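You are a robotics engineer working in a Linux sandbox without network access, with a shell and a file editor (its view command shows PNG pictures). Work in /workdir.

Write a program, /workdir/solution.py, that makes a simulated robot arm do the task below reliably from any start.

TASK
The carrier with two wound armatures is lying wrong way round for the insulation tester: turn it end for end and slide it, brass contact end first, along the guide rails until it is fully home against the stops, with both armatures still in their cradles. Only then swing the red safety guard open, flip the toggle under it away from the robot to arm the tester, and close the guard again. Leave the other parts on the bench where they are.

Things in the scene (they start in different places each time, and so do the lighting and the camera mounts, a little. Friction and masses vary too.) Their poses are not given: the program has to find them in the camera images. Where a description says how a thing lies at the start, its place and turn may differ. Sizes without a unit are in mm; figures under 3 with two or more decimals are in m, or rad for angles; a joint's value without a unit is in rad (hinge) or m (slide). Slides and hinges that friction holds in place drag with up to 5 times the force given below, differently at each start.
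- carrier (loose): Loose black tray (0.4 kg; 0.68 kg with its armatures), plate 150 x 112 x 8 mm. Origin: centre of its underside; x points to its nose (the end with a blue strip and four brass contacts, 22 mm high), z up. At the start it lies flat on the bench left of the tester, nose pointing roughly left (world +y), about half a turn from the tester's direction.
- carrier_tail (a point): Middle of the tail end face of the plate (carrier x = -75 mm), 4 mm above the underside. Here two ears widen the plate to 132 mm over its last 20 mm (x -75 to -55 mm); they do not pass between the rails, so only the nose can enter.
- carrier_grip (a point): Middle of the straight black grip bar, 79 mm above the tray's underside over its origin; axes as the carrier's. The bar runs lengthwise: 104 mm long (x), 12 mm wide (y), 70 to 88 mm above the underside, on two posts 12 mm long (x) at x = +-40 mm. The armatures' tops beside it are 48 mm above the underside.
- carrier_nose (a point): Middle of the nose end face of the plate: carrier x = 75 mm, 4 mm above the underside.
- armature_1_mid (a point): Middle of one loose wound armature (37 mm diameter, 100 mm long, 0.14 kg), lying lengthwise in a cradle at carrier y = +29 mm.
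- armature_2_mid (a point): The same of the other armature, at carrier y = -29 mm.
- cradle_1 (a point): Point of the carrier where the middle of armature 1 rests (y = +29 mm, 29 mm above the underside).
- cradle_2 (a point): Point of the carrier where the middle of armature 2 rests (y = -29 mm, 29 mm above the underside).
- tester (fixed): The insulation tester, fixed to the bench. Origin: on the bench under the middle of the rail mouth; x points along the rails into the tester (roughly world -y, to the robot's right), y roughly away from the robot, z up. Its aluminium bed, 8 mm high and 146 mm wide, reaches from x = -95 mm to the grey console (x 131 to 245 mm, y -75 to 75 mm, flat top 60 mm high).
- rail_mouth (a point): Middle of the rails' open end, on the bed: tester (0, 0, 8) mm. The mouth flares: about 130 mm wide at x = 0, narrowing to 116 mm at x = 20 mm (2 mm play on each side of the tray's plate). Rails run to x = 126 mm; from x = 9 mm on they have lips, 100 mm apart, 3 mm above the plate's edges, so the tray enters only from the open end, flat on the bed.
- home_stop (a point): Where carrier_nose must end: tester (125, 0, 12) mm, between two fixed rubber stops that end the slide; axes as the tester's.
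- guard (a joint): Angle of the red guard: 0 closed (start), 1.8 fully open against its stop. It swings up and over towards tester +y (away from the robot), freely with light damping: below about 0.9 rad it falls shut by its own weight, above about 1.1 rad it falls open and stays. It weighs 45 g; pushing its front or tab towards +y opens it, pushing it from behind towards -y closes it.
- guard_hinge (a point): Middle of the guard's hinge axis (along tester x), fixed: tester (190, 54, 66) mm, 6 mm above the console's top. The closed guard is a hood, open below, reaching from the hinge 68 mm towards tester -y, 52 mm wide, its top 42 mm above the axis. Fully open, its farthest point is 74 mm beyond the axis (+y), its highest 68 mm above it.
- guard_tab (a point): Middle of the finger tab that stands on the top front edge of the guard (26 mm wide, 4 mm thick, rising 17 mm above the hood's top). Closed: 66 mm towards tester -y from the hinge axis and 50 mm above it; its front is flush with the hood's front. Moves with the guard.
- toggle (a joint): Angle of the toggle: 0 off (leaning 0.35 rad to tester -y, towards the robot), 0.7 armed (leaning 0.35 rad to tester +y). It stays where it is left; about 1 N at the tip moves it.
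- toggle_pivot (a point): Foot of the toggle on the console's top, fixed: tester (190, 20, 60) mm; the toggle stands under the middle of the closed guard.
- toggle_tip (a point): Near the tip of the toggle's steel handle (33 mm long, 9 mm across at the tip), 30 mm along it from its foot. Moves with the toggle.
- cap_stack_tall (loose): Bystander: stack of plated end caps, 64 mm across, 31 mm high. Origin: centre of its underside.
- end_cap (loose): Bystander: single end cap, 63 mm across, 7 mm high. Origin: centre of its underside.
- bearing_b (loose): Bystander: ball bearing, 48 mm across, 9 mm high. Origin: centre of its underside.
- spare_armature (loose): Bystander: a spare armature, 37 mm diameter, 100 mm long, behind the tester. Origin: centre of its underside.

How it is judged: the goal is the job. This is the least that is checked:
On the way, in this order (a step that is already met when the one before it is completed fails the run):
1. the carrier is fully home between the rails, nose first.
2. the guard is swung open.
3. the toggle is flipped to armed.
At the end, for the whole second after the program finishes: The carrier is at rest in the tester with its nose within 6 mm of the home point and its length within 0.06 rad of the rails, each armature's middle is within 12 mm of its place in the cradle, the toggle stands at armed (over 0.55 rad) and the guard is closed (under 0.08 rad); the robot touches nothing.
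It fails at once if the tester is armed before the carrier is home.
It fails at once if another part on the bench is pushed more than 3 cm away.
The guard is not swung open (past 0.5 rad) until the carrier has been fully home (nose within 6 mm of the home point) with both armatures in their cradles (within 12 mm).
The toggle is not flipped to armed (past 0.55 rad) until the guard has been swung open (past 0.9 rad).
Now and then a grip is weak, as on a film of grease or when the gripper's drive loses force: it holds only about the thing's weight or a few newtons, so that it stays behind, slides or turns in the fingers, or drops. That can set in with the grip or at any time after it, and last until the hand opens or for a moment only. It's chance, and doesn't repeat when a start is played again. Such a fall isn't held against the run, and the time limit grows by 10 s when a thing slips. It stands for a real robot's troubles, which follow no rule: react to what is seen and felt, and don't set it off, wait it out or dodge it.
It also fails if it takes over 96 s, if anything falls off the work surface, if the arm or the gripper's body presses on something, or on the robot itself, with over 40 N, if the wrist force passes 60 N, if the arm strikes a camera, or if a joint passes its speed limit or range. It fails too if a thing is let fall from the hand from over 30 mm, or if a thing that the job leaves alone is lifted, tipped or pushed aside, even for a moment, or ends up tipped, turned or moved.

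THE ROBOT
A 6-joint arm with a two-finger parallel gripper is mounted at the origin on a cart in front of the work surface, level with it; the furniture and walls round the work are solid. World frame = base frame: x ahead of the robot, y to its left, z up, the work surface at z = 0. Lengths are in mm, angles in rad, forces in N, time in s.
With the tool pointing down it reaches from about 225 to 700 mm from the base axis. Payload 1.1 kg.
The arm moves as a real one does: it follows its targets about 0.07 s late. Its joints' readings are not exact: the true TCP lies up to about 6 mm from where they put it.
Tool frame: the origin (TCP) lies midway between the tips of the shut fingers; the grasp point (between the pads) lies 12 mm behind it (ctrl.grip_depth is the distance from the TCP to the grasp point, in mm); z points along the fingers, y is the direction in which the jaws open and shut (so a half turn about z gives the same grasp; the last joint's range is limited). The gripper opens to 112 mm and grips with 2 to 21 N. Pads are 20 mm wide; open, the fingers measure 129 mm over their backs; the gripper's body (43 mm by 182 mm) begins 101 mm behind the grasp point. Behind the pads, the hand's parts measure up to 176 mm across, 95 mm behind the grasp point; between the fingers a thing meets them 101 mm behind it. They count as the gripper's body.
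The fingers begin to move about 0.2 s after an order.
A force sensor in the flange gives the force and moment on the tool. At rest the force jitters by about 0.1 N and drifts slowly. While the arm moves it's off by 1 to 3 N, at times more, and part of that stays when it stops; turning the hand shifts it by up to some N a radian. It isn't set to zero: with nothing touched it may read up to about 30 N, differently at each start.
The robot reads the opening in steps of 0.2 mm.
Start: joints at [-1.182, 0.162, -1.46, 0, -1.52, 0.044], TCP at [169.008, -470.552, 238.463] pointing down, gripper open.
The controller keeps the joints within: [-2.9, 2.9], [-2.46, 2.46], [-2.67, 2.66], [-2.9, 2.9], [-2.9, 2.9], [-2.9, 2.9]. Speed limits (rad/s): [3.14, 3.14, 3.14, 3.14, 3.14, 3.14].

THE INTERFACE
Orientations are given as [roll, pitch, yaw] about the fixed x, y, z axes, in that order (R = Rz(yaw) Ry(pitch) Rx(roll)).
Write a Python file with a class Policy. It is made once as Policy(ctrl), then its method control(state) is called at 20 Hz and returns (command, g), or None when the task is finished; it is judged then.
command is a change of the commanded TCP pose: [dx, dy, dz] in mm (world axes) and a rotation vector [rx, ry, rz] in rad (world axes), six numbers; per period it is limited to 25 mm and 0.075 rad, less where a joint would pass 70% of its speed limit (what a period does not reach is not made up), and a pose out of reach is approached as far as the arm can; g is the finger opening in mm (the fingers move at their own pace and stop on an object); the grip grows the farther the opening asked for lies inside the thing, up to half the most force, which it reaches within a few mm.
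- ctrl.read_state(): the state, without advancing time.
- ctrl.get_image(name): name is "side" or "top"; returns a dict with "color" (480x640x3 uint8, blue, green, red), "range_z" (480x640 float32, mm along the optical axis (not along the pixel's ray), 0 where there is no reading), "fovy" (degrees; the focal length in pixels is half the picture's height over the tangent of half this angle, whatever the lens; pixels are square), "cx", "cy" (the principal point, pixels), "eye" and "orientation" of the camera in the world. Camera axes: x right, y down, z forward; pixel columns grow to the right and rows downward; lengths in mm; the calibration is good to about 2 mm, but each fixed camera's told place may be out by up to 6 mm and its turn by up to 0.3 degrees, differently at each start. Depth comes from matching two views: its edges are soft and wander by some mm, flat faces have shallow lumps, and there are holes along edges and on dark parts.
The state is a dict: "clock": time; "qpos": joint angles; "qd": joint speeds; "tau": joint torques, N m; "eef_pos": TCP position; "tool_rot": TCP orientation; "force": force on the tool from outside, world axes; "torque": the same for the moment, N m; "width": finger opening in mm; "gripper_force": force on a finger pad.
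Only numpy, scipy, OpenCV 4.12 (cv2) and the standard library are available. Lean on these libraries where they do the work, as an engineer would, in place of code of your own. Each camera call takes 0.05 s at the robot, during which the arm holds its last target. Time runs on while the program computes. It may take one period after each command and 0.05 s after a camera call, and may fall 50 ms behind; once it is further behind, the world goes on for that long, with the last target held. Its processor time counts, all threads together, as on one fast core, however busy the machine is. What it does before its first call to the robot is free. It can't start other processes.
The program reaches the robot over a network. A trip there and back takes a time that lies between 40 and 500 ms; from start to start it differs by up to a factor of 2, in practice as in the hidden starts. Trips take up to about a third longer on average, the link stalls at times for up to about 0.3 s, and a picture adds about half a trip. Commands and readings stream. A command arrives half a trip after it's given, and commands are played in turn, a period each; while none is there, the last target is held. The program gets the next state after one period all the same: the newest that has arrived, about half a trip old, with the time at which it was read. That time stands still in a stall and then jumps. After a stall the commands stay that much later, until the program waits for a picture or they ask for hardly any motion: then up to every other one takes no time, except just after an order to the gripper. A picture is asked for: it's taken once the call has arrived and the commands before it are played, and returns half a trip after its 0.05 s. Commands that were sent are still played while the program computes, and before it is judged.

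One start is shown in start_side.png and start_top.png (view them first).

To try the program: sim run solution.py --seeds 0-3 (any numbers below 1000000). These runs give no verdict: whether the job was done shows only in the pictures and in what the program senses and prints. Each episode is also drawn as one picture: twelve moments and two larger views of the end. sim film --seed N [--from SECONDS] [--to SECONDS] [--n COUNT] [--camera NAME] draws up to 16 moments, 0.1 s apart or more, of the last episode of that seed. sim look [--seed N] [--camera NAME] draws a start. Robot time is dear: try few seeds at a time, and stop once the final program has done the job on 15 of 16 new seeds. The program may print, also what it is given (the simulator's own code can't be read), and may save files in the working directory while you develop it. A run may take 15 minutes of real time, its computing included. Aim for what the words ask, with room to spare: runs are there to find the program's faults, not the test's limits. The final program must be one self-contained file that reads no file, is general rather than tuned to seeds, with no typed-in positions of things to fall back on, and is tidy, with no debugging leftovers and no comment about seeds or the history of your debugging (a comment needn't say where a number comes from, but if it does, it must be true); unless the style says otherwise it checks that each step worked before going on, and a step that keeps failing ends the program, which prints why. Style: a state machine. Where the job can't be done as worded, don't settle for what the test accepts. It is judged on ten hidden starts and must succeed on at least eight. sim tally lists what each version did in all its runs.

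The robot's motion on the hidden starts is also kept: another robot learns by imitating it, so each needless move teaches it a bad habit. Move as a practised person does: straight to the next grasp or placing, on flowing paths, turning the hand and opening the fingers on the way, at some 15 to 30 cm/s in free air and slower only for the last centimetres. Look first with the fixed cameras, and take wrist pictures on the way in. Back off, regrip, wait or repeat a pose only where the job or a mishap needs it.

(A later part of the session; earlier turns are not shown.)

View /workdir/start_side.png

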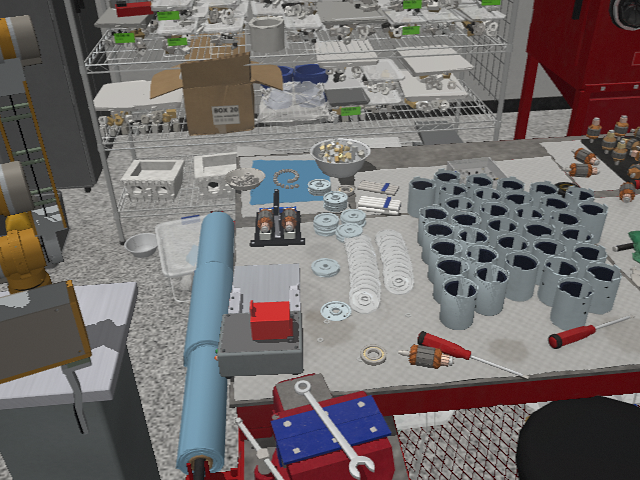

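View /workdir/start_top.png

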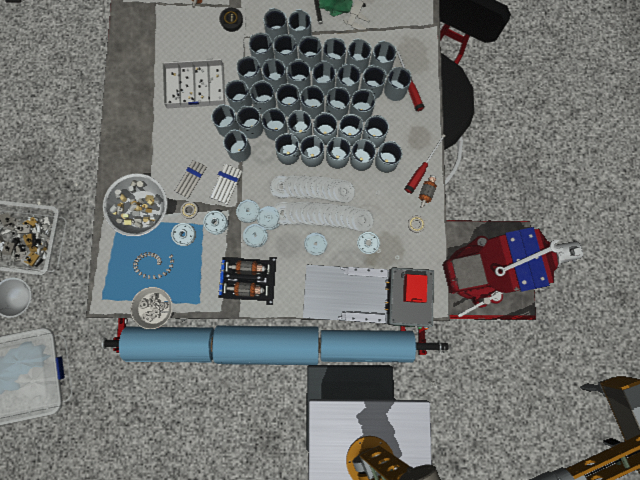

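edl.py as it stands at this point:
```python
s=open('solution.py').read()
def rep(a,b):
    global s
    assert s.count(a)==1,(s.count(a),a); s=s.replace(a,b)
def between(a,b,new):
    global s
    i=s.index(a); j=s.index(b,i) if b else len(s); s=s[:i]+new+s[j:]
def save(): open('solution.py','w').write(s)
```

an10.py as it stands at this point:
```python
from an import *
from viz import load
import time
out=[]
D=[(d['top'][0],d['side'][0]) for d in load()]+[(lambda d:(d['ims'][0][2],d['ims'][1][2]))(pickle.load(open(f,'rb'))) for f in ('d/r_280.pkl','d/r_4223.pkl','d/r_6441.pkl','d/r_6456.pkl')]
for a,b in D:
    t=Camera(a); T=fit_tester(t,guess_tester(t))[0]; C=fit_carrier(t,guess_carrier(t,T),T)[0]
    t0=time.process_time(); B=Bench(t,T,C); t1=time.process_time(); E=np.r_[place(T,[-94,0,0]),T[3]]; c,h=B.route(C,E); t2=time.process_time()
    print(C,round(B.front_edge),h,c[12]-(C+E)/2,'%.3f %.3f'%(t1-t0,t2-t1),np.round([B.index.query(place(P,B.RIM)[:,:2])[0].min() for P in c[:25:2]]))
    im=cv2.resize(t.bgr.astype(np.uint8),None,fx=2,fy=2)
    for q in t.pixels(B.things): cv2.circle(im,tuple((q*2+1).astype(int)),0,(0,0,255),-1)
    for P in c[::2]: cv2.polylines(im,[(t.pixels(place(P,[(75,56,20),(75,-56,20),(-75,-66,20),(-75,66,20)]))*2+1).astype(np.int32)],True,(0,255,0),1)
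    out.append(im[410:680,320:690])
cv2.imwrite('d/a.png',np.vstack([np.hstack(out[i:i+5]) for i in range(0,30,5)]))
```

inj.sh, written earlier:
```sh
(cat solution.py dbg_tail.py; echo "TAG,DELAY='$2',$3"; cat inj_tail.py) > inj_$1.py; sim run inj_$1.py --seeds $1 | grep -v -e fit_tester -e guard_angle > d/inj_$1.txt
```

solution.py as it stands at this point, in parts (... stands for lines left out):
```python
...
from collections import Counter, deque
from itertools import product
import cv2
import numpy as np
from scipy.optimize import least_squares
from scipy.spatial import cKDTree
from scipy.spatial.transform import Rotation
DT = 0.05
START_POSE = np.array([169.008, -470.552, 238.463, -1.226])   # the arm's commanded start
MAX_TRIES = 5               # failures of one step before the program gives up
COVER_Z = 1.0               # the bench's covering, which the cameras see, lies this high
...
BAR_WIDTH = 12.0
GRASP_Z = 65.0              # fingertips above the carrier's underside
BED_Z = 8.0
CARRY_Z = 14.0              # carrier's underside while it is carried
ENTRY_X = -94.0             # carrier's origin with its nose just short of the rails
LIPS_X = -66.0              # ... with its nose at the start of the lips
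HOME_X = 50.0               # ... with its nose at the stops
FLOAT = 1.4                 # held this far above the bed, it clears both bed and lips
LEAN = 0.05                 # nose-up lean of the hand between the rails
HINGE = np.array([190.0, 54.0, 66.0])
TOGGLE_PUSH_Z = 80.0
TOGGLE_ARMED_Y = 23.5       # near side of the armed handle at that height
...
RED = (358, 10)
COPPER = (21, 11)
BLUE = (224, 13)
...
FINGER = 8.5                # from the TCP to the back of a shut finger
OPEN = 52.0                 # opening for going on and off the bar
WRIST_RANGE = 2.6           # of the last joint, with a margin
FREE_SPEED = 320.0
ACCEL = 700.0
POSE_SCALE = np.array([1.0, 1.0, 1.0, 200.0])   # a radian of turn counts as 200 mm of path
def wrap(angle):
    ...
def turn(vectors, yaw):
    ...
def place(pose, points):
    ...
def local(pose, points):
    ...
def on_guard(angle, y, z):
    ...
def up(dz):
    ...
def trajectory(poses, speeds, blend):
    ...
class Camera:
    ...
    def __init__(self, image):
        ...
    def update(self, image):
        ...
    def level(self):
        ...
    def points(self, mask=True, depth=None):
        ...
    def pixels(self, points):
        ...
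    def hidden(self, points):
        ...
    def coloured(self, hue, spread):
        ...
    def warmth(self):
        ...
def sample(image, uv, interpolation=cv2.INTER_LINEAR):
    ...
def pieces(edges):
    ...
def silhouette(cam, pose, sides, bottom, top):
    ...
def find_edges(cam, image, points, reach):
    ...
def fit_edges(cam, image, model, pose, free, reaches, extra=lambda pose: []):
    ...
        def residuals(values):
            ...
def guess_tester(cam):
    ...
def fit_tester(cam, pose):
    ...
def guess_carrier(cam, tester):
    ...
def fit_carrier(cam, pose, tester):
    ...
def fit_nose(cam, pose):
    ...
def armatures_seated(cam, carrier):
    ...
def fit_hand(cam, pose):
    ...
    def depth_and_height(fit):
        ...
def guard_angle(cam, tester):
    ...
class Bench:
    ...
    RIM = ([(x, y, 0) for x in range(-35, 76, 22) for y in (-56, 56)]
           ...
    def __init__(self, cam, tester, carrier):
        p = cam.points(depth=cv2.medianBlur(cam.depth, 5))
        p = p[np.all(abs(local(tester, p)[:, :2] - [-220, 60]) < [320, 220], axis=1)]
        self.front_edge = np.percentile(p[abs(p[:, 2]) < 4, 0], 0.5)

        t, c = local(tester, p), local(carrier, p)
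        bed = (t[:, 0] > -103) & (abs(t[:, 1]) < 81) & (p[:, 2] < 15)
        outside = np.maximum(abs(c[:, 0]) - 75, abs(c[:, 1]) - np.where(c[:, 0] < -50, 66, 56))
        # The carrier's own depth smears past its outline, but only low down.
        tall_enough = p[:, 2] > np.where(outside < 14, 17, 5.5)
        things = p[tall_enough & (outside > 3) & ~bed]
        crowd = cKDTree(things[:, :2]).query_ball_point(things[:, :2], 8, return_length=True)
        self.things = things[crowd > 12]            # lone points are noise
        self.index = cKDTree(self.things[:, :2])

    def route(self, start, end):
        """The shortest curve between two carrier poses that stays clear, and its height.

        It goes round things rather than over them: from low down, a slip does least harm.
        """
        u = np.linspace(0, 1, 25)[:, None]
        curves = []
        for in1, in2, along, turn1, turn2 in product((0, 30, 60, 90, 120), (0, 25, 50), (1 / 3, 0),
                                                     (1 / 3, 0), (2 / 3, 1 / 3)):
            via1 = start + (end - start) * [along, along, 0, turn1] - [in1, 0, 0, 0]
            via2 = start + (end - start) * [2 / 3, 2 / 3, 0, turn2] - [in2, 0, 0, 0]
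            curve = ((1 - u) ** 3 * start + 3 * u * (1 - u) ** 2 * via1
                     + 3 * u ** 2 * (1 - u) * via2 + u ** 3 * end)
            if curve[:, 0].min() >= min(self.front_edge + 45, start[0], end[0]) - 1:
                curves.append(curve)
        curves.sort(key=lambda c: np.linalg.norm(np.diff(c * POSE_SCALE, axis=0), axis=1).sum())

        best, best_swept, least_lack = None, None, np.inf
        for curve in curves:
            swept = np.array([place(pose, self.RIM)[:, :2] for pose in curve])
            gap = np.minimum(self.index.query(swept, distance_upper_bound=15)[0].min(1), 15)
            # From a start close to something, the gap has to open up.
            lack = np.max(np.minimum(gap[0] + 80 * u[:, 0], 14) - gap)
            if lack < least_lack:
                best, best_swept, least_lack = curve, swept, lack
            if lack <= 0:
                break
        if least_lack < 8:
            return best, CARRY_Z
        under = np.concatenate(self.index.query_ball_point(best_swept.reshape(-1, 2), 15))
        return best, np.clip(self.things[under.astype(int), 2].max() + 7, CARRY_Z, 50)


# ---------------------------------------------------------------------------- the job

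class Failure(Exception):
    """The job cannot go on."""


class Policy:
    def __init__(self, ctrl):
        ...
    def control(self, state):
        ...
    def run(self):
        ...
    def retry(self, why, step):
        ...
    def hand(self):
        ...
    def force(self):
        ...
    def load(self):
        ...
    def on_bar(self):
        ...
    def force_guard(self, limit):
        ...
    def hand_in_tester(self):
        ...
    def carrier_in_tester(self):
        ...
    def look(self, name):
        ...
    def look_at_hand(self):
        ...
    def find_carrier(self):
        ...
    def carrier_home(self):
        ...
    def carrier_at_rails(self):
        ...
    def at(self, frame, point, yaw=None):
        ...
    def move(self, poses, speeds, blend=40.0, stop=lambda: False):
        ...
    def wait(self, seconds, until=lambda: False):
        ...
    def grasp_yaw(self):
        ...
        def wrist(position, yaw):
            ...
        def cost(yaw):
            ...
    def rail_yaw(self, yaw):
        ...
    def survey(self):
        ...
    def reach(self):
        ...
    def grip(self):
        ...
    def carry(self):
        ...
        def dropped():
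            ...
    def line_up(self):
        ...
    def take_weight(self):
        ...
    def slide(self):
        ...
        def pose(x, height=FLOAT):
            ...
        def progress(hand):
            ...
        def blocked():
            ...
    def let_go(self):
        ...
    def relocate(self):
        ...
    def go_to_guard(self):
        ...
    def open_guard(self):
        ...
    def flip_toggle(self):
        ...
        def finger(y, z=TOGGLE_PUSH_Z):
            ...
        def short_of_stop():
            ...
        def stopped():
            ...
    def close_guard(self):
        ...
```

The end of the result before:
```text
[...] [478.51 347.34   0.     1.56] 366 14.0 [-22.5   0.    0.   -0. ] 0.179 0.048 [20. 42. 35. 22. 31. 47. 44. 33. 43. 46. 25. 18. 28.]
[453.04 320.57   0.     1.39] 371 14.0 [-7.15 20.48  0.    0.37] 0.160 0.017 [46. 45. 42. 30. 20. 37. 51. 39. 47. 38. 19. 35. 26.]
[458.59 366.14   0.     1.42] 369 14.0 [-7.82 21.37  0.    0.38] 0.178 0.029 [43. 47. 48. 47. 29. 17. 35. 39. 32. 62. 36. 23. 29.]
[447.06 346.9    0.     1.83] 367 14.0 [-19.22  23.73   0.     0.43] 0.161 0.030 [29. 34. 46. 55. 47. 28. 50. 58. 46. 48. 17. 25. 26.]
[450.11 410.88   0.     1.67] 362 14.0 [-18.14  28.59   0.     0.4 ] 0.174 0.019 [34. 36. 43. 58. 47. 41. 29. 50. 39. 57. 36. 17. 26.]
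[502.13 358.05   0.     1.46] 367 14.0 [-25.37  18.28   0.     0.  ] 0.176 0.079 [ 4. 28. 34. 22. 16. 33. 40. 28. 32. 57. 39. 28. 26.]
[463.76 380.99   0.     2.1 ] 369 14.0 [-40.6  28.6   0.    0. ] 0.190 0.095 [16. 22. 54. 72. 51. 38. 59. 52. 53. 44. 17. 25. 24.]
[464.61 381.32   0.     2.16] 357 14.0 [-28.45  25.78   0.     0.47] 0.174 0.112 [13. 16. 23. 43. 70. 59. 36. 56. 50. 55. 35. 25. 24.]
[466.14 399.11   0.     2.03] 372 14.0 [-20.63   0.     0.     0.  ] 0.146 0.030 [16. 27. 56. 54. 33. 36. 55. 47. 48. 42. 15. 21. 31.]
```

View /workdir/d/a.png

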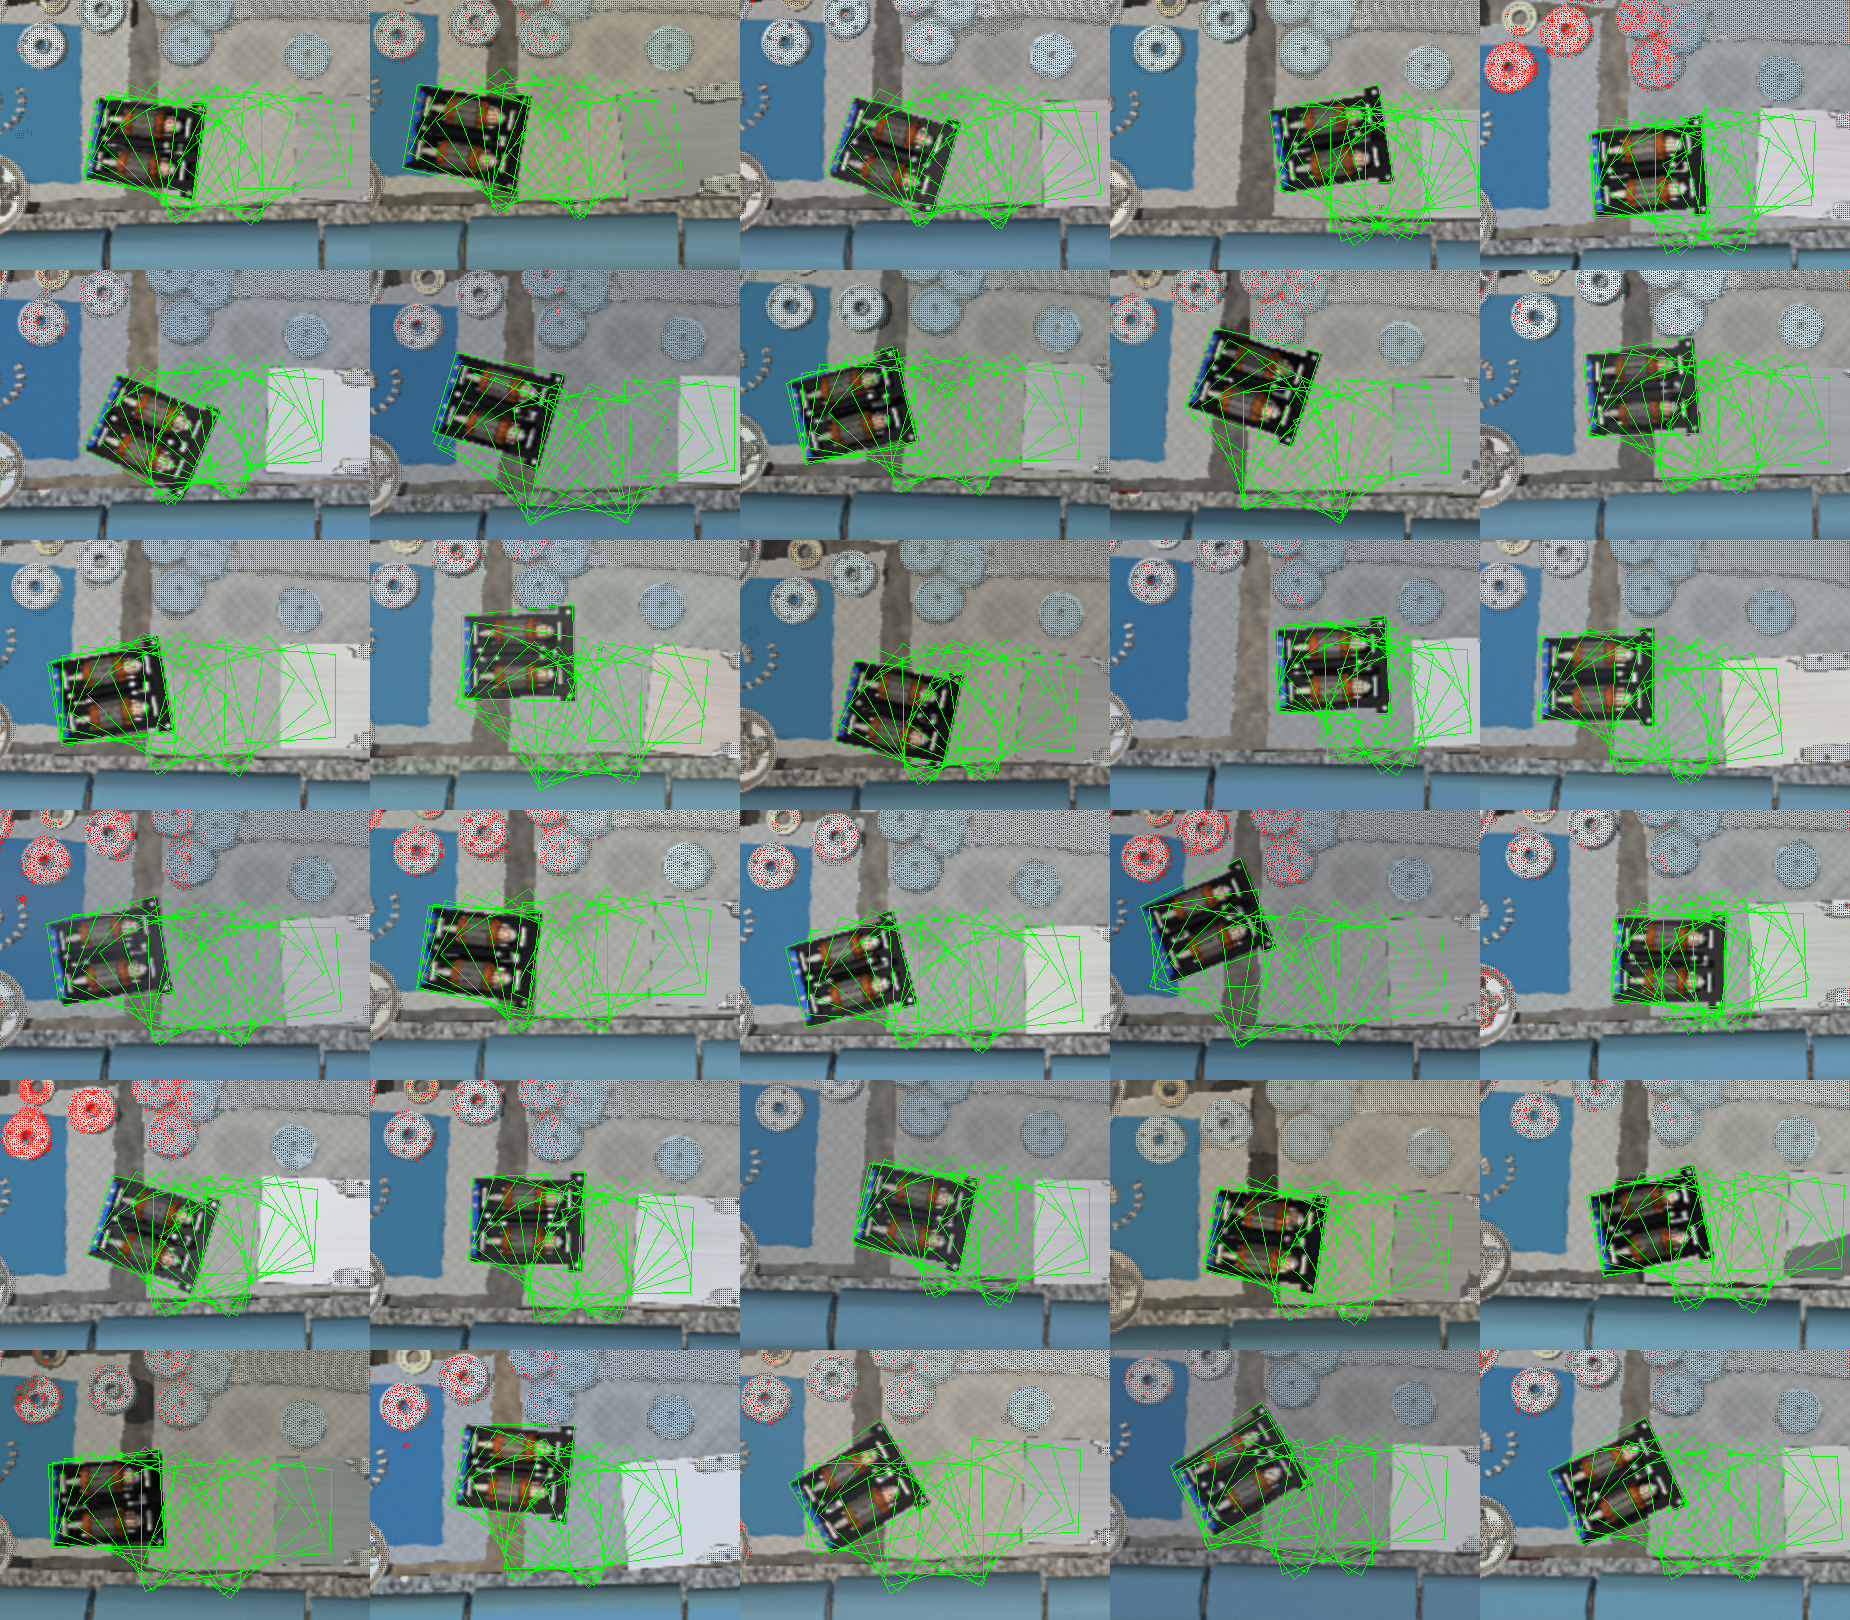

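```bash
cd /workdir; python3 - <<'E'
from edl import *
rep('''query_ball_point(things[:, :2], 8, return_length=True)
        self.things = things[crowd > 12]            # lone points are noise
''','''query_ball_point(things[:, :2], 16, return_length=True)
        self.things = things[crowd > np.where(things[:, 2] > 12, 15, 45)]   # the rest is noise
''')
between('        best, best_swept, least_lack = None','# ---------------------------------------------------------------------------- the job','''        tried = []
        for curve in curves:
            swept = np.array([place(pose, self.RIM)[:, :2] for pose in curve])
            gap = np.minimum(self.index.query(swept, distance_upper_bound=15)[0].min(1), 15)
            # From a start close to something, the gap has to open up.
            lack = np.minimum(gap[0] + 80 * u[:, 0], 14) - gap
            tried.append((lack.max(), curve, swept[lack > 8]))
            if lack.max() <= 0:
                break
        _, curve, tight = min(tried, key=lambda option: option[0])
        if len(tight) == 0:
            return curve, CARRY_Z
        under = np.concatenate(self.index.query_ball_point(tight.reshape(-1, 2), 15)).astype(int)
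        return curve, np.clip(self.things[under, 2].max() + 7, CARRY_Z, 50)


''')
save()
E
python3 an10.py | cut -c1-140; sh inj.sh 8 carry 0.9 & sh inj.sh 10 carry 2.0 & sh inj.sh 12 carry 2.7 & sh inj.sh 13 carry 0.0 & wait; cat d/inj_{8,10,12,13}.txt
```

```text
[452.65 368.87   0.     1.43] 370 14.0 [-8.83 25.78  0.    0.39] 0.230 0.031 [51. 54. 60. 54. 33. 24. 42. 43. 39. 46. 16. 29. 31.]
[450.22 422.24   0.     1.39] 363 14.0 [0. 0. 0. 0.] 0.250 0.017 [29. 43. 33. 36. 21. 30. 39. 29. 26. 48. 48. 35. 25.]
[439.28 362.49   0.     1.26] 368 14.0 [-0.  0.  0.  0.] 0.217 0.017 [71. 58. 34. 28. 42. 49. 40. 43. 50. 30. 21. 38. 27.]
[469.58 274.14   0.     1.74] 367 14.0 [-5.89 15.28  0.    0.41] 0.206 0.018 [34. 35. 34. 26. 16. 37. 47. 23. 35. 32. 15. 35. 27.]
[446.42 326.8    0.     1.63] 363 14.0 [-19.7   18.24   0.     0.41] 0.260 0.034 [46. 51. 53. 47. 31. 29. 50. 52. 47. 49. 21. 21. 27.]
[438.61 359.78   0.     1.16] 367 14.0 [-0. -0.  0.  0.] 0.259 0.017 [70. 53. 29. 25. 36. 39. 28. 22. 44. 45. 23. 16. 29.]
[477.92 401.53   0.     1.28] 364 14.0 [-31.88   0.     0.    -0.  ] 0.218 0.048 [27. 48. 38. 19. 34. 48. 40. 41. 55. 31. 17. 32. 19.]
[454.89 420.46   0.     1.86] 369 14.0 [-9.11 29.11  0.    0.43] 0.220 0.019 [29. 34. 39. 47. 33. 29. 23. 34. 33. 34. 38. 21. 21.]
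[505.85 339.3    0.     1.29] 363 14.0 [-56.33  23.89   0.     0.  ] 0.208 0.190 [ 4. 23. 21. 24. 43. 60. 56. 53. 62. 35. 22. 33. 21.]
[487.92 366.58   0.     1.63] 366 14.0 [-22.5   0.    0.    0. ] 0.208 0.034 [ 4. 36. 35. 18. 23. 42. 44. 32. 46. 41. 19. 22. 24.]
[444.25 404.39   0.     1.79] 364 14.0 [-9.63 28.88  0.    0.42] 0.194 0.029 [29. 29. 37. 51. 58. 36. 22. 42. 32. 56. 28. 19. 29.]
[495.72 334.78   0.     1.62] 363 14.0 [-43.12  -0.     0.    -0.  ] 0.205 0.113 [ 4. 27. 28. 25. 41. 59. 50. 52. 50. 29. 16. 32. 26.]
[434.13 371.53   0.     1.36] 358 14.0 [0. 0. 0. 0.] 0.201 0.029 [67. 64. 41. 24. 35. 41. 34. 29. 45. 47. 24. 26. 25.]
[468.02 260.53   0.     1.64] 362 14.0 [-14.67  13.69   0.     0.4 ] 0.193 0.047 [21. 19. 19. 17. 21. 46. 36. 21. 37. 31. 15. 32. 28.]
[472.99 377.43   0.     1.61] 369 14.0 [-11.25   0.     0.     0.  ] 0.231 0.031 [15. 42. 42. 25. 19. 35. 44. 35. 35. 59. 44. 31. 23.]
[460.16 425.28   0.     1.75] 363 14.0 [-11.25   0.     0.     0.  ] 0.210 0.019 [28. 37. 60. 51. 23. 24. 37. 29. 31. 51. 25. 19. 26.]
[448.62 424.21   0.     1.46] 366 14.0 [-10.02  28.84   0.     0.39] 0.250 0.030 [25. 27. 33. 48. 39. 33. 27. 40. 25. 47. 35. 15. 25.]
[443.82 403.55   0.     1.85] 365 14.0 [0. 0. 0. 0.] 0.235 0.016 [33. 44. 62. 46. 22. 29. 41. 34. 41. 41. 18. 27. 25.]
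[503.48 423.95   0.     1.97] 368 14.0 [-25.97  31.24   0.     0.43] 0.221 0.144 [23. 14. 29. 48. 58. 42. 17. 26. 41. 33. 45. 17. 26.]
[442.52 324.24   0.     1.52] 357 14.0 [-0.07 13.65  0.    0.39] 0.190 0.016 [58. 58. 54. 43. 26. 23. 41. 40. 30. 52. 38. 20. 25.]
[458.32 342.92   0.     1.25] 367 14.0 [-20.63   0.     0.     0.  ] 0.236 0.031 [42. 34. 18. 24. 41. 43. 33. 37. 57. 42. 19. 23. 26.]
[478.51 347.34   0.     1.56] 366 14.0 [-22.5   0.    0.   -0. ] 0.220 0.048 [20. 42. 35. 22. 31. 47. 44. 33. 43. 45. 23. 18. 28.]
[453.04 320.57   0.     1.39] 371 14.0 [-7.15 20.48  0.    0.37] 0.190 0.017 [46. 45. 42. 30. 20. 37. 51. 39. 47. 38. 19. 33. 22.]
[458.59 366.14   0.     1.42] 369 14.0 [-7.82 21.37  0.    0.38] 0.222 0.017 [43. 47. 48. 47. 29. 17. 35. 39. 32. 61. 35. 23. 27.]
[447.06 346.9    0.     1.83] 367 14.0 [-19.22  23.73   0.     0.43] 0.207 0.019 [29. 34. 46. 55. 47. 28. 50. 58. 47. 47. 17. 27. 29.]
[450.11 410.88   0.     1.67] 362 14.0 [-18.14  28.59   0.     0.4 ] 0.210 0.030 [34. 36. 43. 58. 47. 41. 29. 50. 39. 57. 36. 17. 26.]
[502.13 358.05   0.     1.46] 367 14.0 [-25.37  18.28   0.     0.  ] 0.220 0.084 [ 4. 28. 34. 22. 16. 33. 40. 28. 32. 57. 39. 28. 24.]
[463.76 380.99   0.     2.1 ] 369 14.0 [-40.6  28.6   0.    0. ] 0.194 0.099 [16. 22. 54. 72. 51. 38. 59. 52. 53. 48. 17. 25. 24.]
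[464.61 381.32   0.     2.16] 357 14.0 [-28.45  25.78   0.     0.47] 0.209 0.113 [13. 16. 23. 43. 70. 59. 36. 56. 50. 55. 34. 25. 24.]
[466.14 399.11   0.     2.03] 372 14.0 [-20.63   0.     0.     0.  ] 0.207 0.031 [18. 27. 56. 54. 33. 36. 55. 45. 48. 40. 15. 21. 30.]
seed 8: ran (33.13 s, 0.38 s of it while the program computed)
  peaks (forces smoothed over 0.04 s; joint_speed as a share of its limit): {'wrist_N': 11.42, 'joint_speed': 0.41}
  printed:
      0.0 survey
        fit_carrier (array([502.97, 353.78,   0.  ,   1.46]), np.float64(1.0))
      0.0 reach [0. 0. 0.] C [-236.37   74.76    0.    297.35] H [ 567.15 -302.97  235.46] load -10.5
      5.8 grip [ 5.16 -9.2  -0.48] C [-236.37   74.76    0.    297.35] H [-226.69   79.18   64.23] load -10.5
      6.6 carry [ 5.16 -9.2  -0.48] C [-236.37   74.76    0.    297.35] H [-237.13   73.43   64.66] load -0.5
        route 14.0 [-25.38  18.28  -3.77   0.  ]
    8.7 s: the carrier slipped; trying again.
      8.7 let_go [ 5.16 -9.2  -0.48] C [-236.37   74.76    0.    297.35] H [-204.08   20.15   80.13] load 1.9
      9.6 relocate [ 5.16 -9.2  -0.48] C [-236.37   74.76    0.    297.35] H [-198.84   14.94   78.22] load 0.6
        fit_carrier (array([453.96, 317.56,   0.  ,   0.33]), np.float64(1.0))
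     11.8 reach [ 5.16 -9.2  -0.48] C [-202.85   23.86    0.    184.9 ] H [ 31.91 -30.34 175.12] load 0.5
     14.2 grip [ 5.16 -9.2  -0.48] C [-202.85   23.86    0.    184.9 ] H [-202.59   23.61   64.72] load -0.2
     14.9 carry [ 5.16 -9.2  -0.48] C [-202.85   23.86    0.    184.9 ] H [-204.47   23.4    64.73] load 0.7
        route 14.0 [ 2.24 13.75 -3.8   0.23]
     17.1 line_up [ 5.16 -9.2  -0.48] C [-202.85   23.86    0.    184.9 ] H [-101.51    2.64   80.24] load 6.1
        fit_nose (array([436.9 , 211.01,  10.81,  -1.52]), np.float64(1.0))
     17.9 slide [ 4.9  -8.81 -0.25] C [-97.38   0.57  10.81  -0.19] H [-94.07  -0.07  75.71] load 7.0
     21.3 go_to_guard [ 4.9  -8.81 -0.25] C [-97.38   0.57  10.81  -0.19] H [59.22  1.57 75.41] load 0.9
        fit_carrier (array([442.66,  61.67,   8.  ,  -1.52]), np.float64(0.9))
     23.1 open_guard [ 4.9  -8.81 -0.25] C [52.05 -1.26  8.   -0.03] H [190.61 -33.44  99.24] load -0.3
     25.6 flip_toggle [ 1.75 -6.2  -1.62] C [52.05 -1.26  8.   -0.03] H [186.9   84.45 157.55] load 0.4
     28.0 close_guard [ 1.75 -6.2  -1.62] C [52.05 -1.26  8.   -0.03] H [190.2   15.74  79.64] load -4.3
    Done: carrier home, tester armed, guard shut.
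    d/r_280.pkl
seed 8 drawn, picture: /workdir/pics/film_51_8.png
1 run
seed 10: ran (32.53 s, 0.47 s of it while the program computed)
  peaks (forces smoothed over 0.04 s; joint_speed as a share of its limit): {'wrist_N': 10.83, 'joint_speed': 0.41}
  printed:
      0.0 survey
        fit_carrier (array([461.91, 385.3 ,   0.  ,   2.1 ]), np.float64(1.0))
      0.0 reach [0. 0. 0.] C [-322.59  -10.58    0.   -254.64] H [ 549.87 -243.55  235.46] load -12.6
      5.8 grip [ 3.74 -4.28  0.11] C [-322.59  -10.58    0.   -254.64] H [-318.56   -6.61   64.69] load -12.5
      6.6 carry [ 3.74 -4.28  0.11] C [-322.59  -10.58    0.   -254.64] H [-322.59  -11.94   64.66] load -0.3
        route 14.0 [-40.6   28.6   -3.77   0.  ]
    9.8 s: the carrier slipped; trying again.
      9.8 let_go [ 3.74 -4.28  0.11] C [-322.59  -10.58    0.   -254.64] H [-172.49  -28.82   86.14] load -2.7
     10.5 relocate [ 3.74 -4.28  0.11] C [-322.59  -10.58    0.   -254.64] H [-167.09  -29.64   83.76] load 0.8
        fit_carrier (array([433.07, 246.18,   0.  ,  -0.59]), np.float64(1.0))
     12.4 reach [ 3.74 -4.28  0.11] C [-181.82  -29.74    0.    104.57] H [ 65.17 -30.56 175.3 ] load 0.1
     14.8 grip [ 3.74 -4.28  0.11] C [-181.82  -29.74    0.    104.57] H [-181.84  -30.1    64.84] load -0.1
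     15.5 carry [ 3.74 -4.28  0.11] C [-181.82  -29.74    0.    104.57] H [-182.23  -29.28   64.84] load -0.8
        route 14.0 [-12.32  11.21  -3.84   0.13]
     17.2 line_up [ 3.74 -4.28  0.11] C [-181.82  -29.74    0.    104.57] H [-95.16  -6.93  79.3 ] load 6.2
        fit_nose (array([455.2 , 155.28,  10.58,  -1.65]), np.float64(1.0))
     17.8 slide [ 1.82 -5.89  0.86] C [-92.66  -1.71  10.58  -0.52] H [-91.52  -2.02  76.1 ] load 6.0
     21.0 go_to_guard [ 1.82 -5.89  0.86] C [-92.66  -1.71  10.58  -0.52] H [53.44  0.43 76.04] load 2.6
        fit_carrier (array([446.44,  13.36,   8.  ,  -1.64]), np.float64(0.9))
     22.7 open_guard [ 1.82 -5.89  0.86] C [49.53 -0.31  8.    0.32] H [190.96 -33.37  99.56] load -1.6
     25.1 flip_toggle [ 0.4  -4.14  0.1 ] C [49.53 -0.31  8.    0.32] H [188.01  85.9  158.2 ] load -0.4
     27.4 close_guard [ 0.4  -4.14  0.1 ] C [49.53 -0.31  8.    0.32] H [190.07  15.45  79.59] load -4.6
    Done: carrier home, tester armed, guard shut.
    d/r_4223.pkl
seed 10 drawn, picture: /workdir/pics/film_48_10.png
1 run
seed 12: ran (32.09 s, 0.38 s of it while the program computed)
  peaks (forces smoothed over 0.04 s; joint_speed as a share of its limit): {'wrist_N': 13.66, 'joint_speed': 0.38}
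  printed:
      0.0 survey
        fit_carrier (array([452.16, 347.87,   0.  ,   1.37]), np.float64(1.0))
      0.0 reach [0. 0. 0.] C [-231.97    7.96    0.    300.5 ] H [ 600.7  -224.28  235.46] load 4.1
      5.4 grip [-4.62 -2.26  0.1 ] C [-231.97    7.96    0.    300.5 ] H [-229.41    2.94   64.87] load 4.0
      6.1 carry [-4.62 -2.26  0.1 ] C [-231.97    7.96    0.    300.5 ] H [-230.43    5.26   64.64] load -0.7
        route 14.0 [-11.25   0.    -3.76  -0.  ]
    9.9 s: the carrier slipped; trying again.
      9.9 let_go [-4.62 -2.26  0.1 ] C [-231.97    7.96    0.    300.5 ] H [-130.51    2.69   83.41] load -2.2
     10.7 relocate [-4.62 -2.26  0.1 ] C [-231.97    7.96    0.    300.5 ] H [-124.09   -2.87   79.44] load -1.8
        fit_carrier (array([443.83, 239.36,   4.59,  -0.91]), np.float64(0.9545454545454546))
     12.5 reach [-4.62 -2.26  0.1 ] C [-123.16    6.3     4.59   72.27] H [106.67 -30.38 175.48] load -0.3
     14.8 grip [-4.18 -1.47  0.1 ] C [-123.16    6.3     4.59   72.27] H [-123.75    6.64   69.46] load -0.0
     15.4 carry [-4.18 -1.47  0.1 ] C [-123.16    6.3     4.59   72.27] H [-124.6     8.48   69.77] load 0.4
        route 14.0 [ 1.01  3.59 -2.25  0.09]
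     16.7 line_up [-4.18 -1.47  0.1 ] C [-123.16    6.3     4.59   72.27] H [-94.46  -0.65  78.66] load 6.0
        fit_nose (array([436.12, 221.67,  10.74,  -1.63]), np.float64(1.0))
     17.3 slide [-4.64 -3.68  0.65] C [-105.03   -0.2    10.74   -0.25] H [-91.22  -0.22  76.47] load 6.6
     20.6 go_to_guard [-4.64 -3.68  0.65] C [-105.03   -0.2    10.74   -0.25] H [63.59  2.02 77.26] load 5.8
        fit_carrier (array([425.64,  66.18,   8.  ,  -1.63]), np.float64(0.9))
     22.4 open_guard [-4.64 -3.68  0.65] C [50.8  -1.21  8.   -0.12] H [190.64 -33.46  99.74] load -0.5
     24.8 flip_toggle [-5.62 -2.16  0.86] C [50.8  -1.21  8.   -0.12] H [188.5   86.31 159.16] load -0.0
     27.0 close_guard [-5.62 -2.16  0.86] C [50.8  -1.21  8.   -0.12] H [190.43  16.03  79.66] load -4.9
    Done: carrier home, tester armed, guard shut.
    d/r_5200.pkl
seed 12 drawn, picture: /workdir/pics/film_49_12.png
1 run
seed 13: ran (57.83 s, 0.57 s of it while the program computed)
  peaks (forces smoothed over 0.04 s; joint_speed as a share of its limit): {'wrist_N': 7.79, 'joint_speed': 0.36}
  printed:
      0.0 survey
        fit_carrier (array([432.96, 397.72,   0.  ,   1.12]), np.float64(1.0))
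      0.0 reach [0. 0. 0.] C [-286.09  -21.57    0.    272.67] H [ 590.23 -251.36  235.46] load -8.0
      5.6 grip [ 3.07 -1.65  1.39] C [-286.09  -21.57    0.    272.67] H [-284.24  -18.71   66.05] load -8.2
      6.4 carry [ 3.07 -1.65  1.39] C [-286.09  -21.57    0.    272.67] H [-284.2   -19.99   64.09] load -0.3
        route 14.0 [-11.13  24.1   -3.56   0.34]
    7.7 s: the carrier slipped; trying again.
      7.7 let_go [ 3.07 -1.65  1.39] C [-286.09  -21.57    0.    272.67] H [-263.85  -21.88   80.15] load 1.7
      8.5 relocate [ 3.07 -1.65  1.39] C [-286.09  -21.57    0.    272.67] H [-252.92  -21.53   77.15] load 0.5
        fit_carrier (array([429.97, 374.2 ,   0.  ,   0.79]), np.float64(1.0))
     10.5 reach [ 3.07 -1.65  1.39] C [-262.46  -23.64    0.    240.22] H [-22.11 -30.02 175.49] load -0.1
     12.9 grip [ 3.07 -1.65  1.39] C [-262.46  -23.64    0.    240.22] H [-262.22  -23.93   64.78] load -0.1
     13.8 carry [ 3.07 -1.65  1.39] C [-262.46  -23.64    0.    240.22] H [-261.33  -22.66   64.82] load -0.1
        route 14.0 [-11.51  21.16  -3.83   0.3 ]
     16.4 line_up [ 3.07 -1.65  1.39] C [-262.46  -23.64    0.    240.22] H [-104.13   -4.71   79.3 ] load 7.3
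        fit_nose (array([447.24, 203.66,  11.36,  -1.61]), np.float64(1.0))
     17.1 slide [ 1.74 -1.4   1.18] C [-92.72  -0.26  11.36  -0.23] H [-93.96  -0.84  75.76] load 6.7
    19.6 s: the carrier stuck; trying again.
     19.6 take_weight [ 1.74 -1.4   1.18] C [-63.7   -0.    11.36   0.  ] H [-64.93  -1.4   72.98] load -4.0
     21.1 line_up [ 1.74 -1.4   1.18] C [-63.7   -0.    11.36   0.  ] H [-82.6   -1.47  75.29] load 6.5
        fit_nose (array([447.86, 203.33,  10.45,  -1.61]), np.float64(1.0))
     21.9 slide [ 1.33 -0.23  0.85] C [-92.42   0.45  10.45  -0.01] H [-94.87  -0.05  74.71] load 6.3
    24.5 s: the carrier stuck; trying again.
     24.5 let_go [ 1.33 -0.23  0.85] C [-61.71  -0.    10.45   0.  ] H [-64.16  -1.19  72.88] load -3.7
     25.3 relocate [ 1.33 -0.23  0.85] C [-61.71  -0.    10.45   0.  ] H [-72.25  -3.27  71.07] load 0.5
        fit_carrier (array([440.92, 167.92,   8.  ,  -1.59]), np.float64(0.9))
     27.4 reach [ 1.33 -0.23  0.85] C [-56.76  -4.67   8.     1.83] H [156.7  -29.88 175.37] load 0.8
     29.7 grip [ 1.51 -1.44  1.19] C [-56.76  -4.67   8.     1.83] H [-55.54  -4.52  73.19] load 0.6
     30.4 take_weight [ 1.51 -1.44  1.19] C [-56.76  -4.67   8.     1.83] H [-56.76  -1.29  73.39] load 0.3
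    32.6 s: the carrier slipped; trying again.
     32.6 let_go [ 1.51 -1.44  1.19] C [-56.76  -4.67   8.     1.83] H [-57.94  -4.52  74.45] load 2.4
     33.4 relocate [ 1.51 -1.44  1.19] C [-56.76  -4.67   8.     1.83] H [-54.58  -7.78  75.04] load 0.5
        fit_carrier (array([438.71, 170.27,   8.  ,  -1.57]), np.float64(0.95))
     35.4 reach [ 1.51 -1.44  1.19] C [-59.03  -6.97   8.     4.01] H [176.05 -30.38 176.11] load -0.8
     37.8 grip [ 1.57 -1.31  1.11] C [-59.03  -6.97   8.     4.01] H [-58.98  -6.87  72.76] load -0.1
     38.6 take_weight [ 1.57 -1.31  1.11] C [-59.03  -6.97   8.     4.01] H [-59.18  -3.75  73.57] load 0.2
    40.8 s: the carrier slipped; trying again.
     40.8 let_go [ 1.57 -1.31  1.11] C [-59.03  -6.97   8.     4.01] H [-59.83  -6.24  74.49] load 3.1
     41.8 relocate [ 1.57 -1.31  1.11] C [-59.03  -6.97   8.     4.01] H [-56.44 -10.15  73.48] load 0.6
        fit_carrier (array([436.69, 171.34,   8.  ,  -1.53]), np.float64(0.9523809523809523))
     43.8 reach [ 1.57 -1.31  1.11] C [-60.02  -9.02   8.     7.81] H [174.21 -30.45 175.92] load 0.2
     46.2 grip [ 1.67 -1.57  1.24] C [-60.02  -9.02   8.     7.81] H [-59.59  -8.9   72.93] load -0.4
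     46.9 take_weight [ 1.67 -1.57  1.24] C [-60.02  -9.02   8.     7.81] H [-60.14  -5.71  73.57] load 0.0
    49.1 s: the carrier slipped; trying again.
     49.1 let_go [ 1.67 -1.57  1.24] C [-60.02  -9.02   8.     7.81] H [-60.24  -8.97  76.19] load 0.5
     49.9 relocate [ 1.67 -1.57  1.24] C [-60.02  -9.02   8.     7.81] H [-61.34 -15.54  75.24] load -0.0
        fit_carrier (array([432.32, 173.8 ,   8.  ,  -1.48]), np.float64(1.0))
     51.9 reach [ 1.67 -1.57  1.24] C [-62.31 -13.49   8.    13.23] H [169.49 -30.34 175.75] load 0.5
     54.2 grip [ 1.72 -1.45  1.25] C [-62.31 -13.49   8.    13.23] H [-62.14 -13.42  72.83] load 0.4
     55.0 carry [ 1.72 -1.45  1.25] C [-62.31 -13.49   8.    13.23] H [-63.15 -10.18  73.65] load -0.4
        route 14.0 [-30.     0.    -1.14   0.  ]
    Stopped: the carrier slipped, 5 times.
    d/r_3216.pkl
seed 13 drawn, picture: /workdir/pics/film_50_13.png
1 run
```

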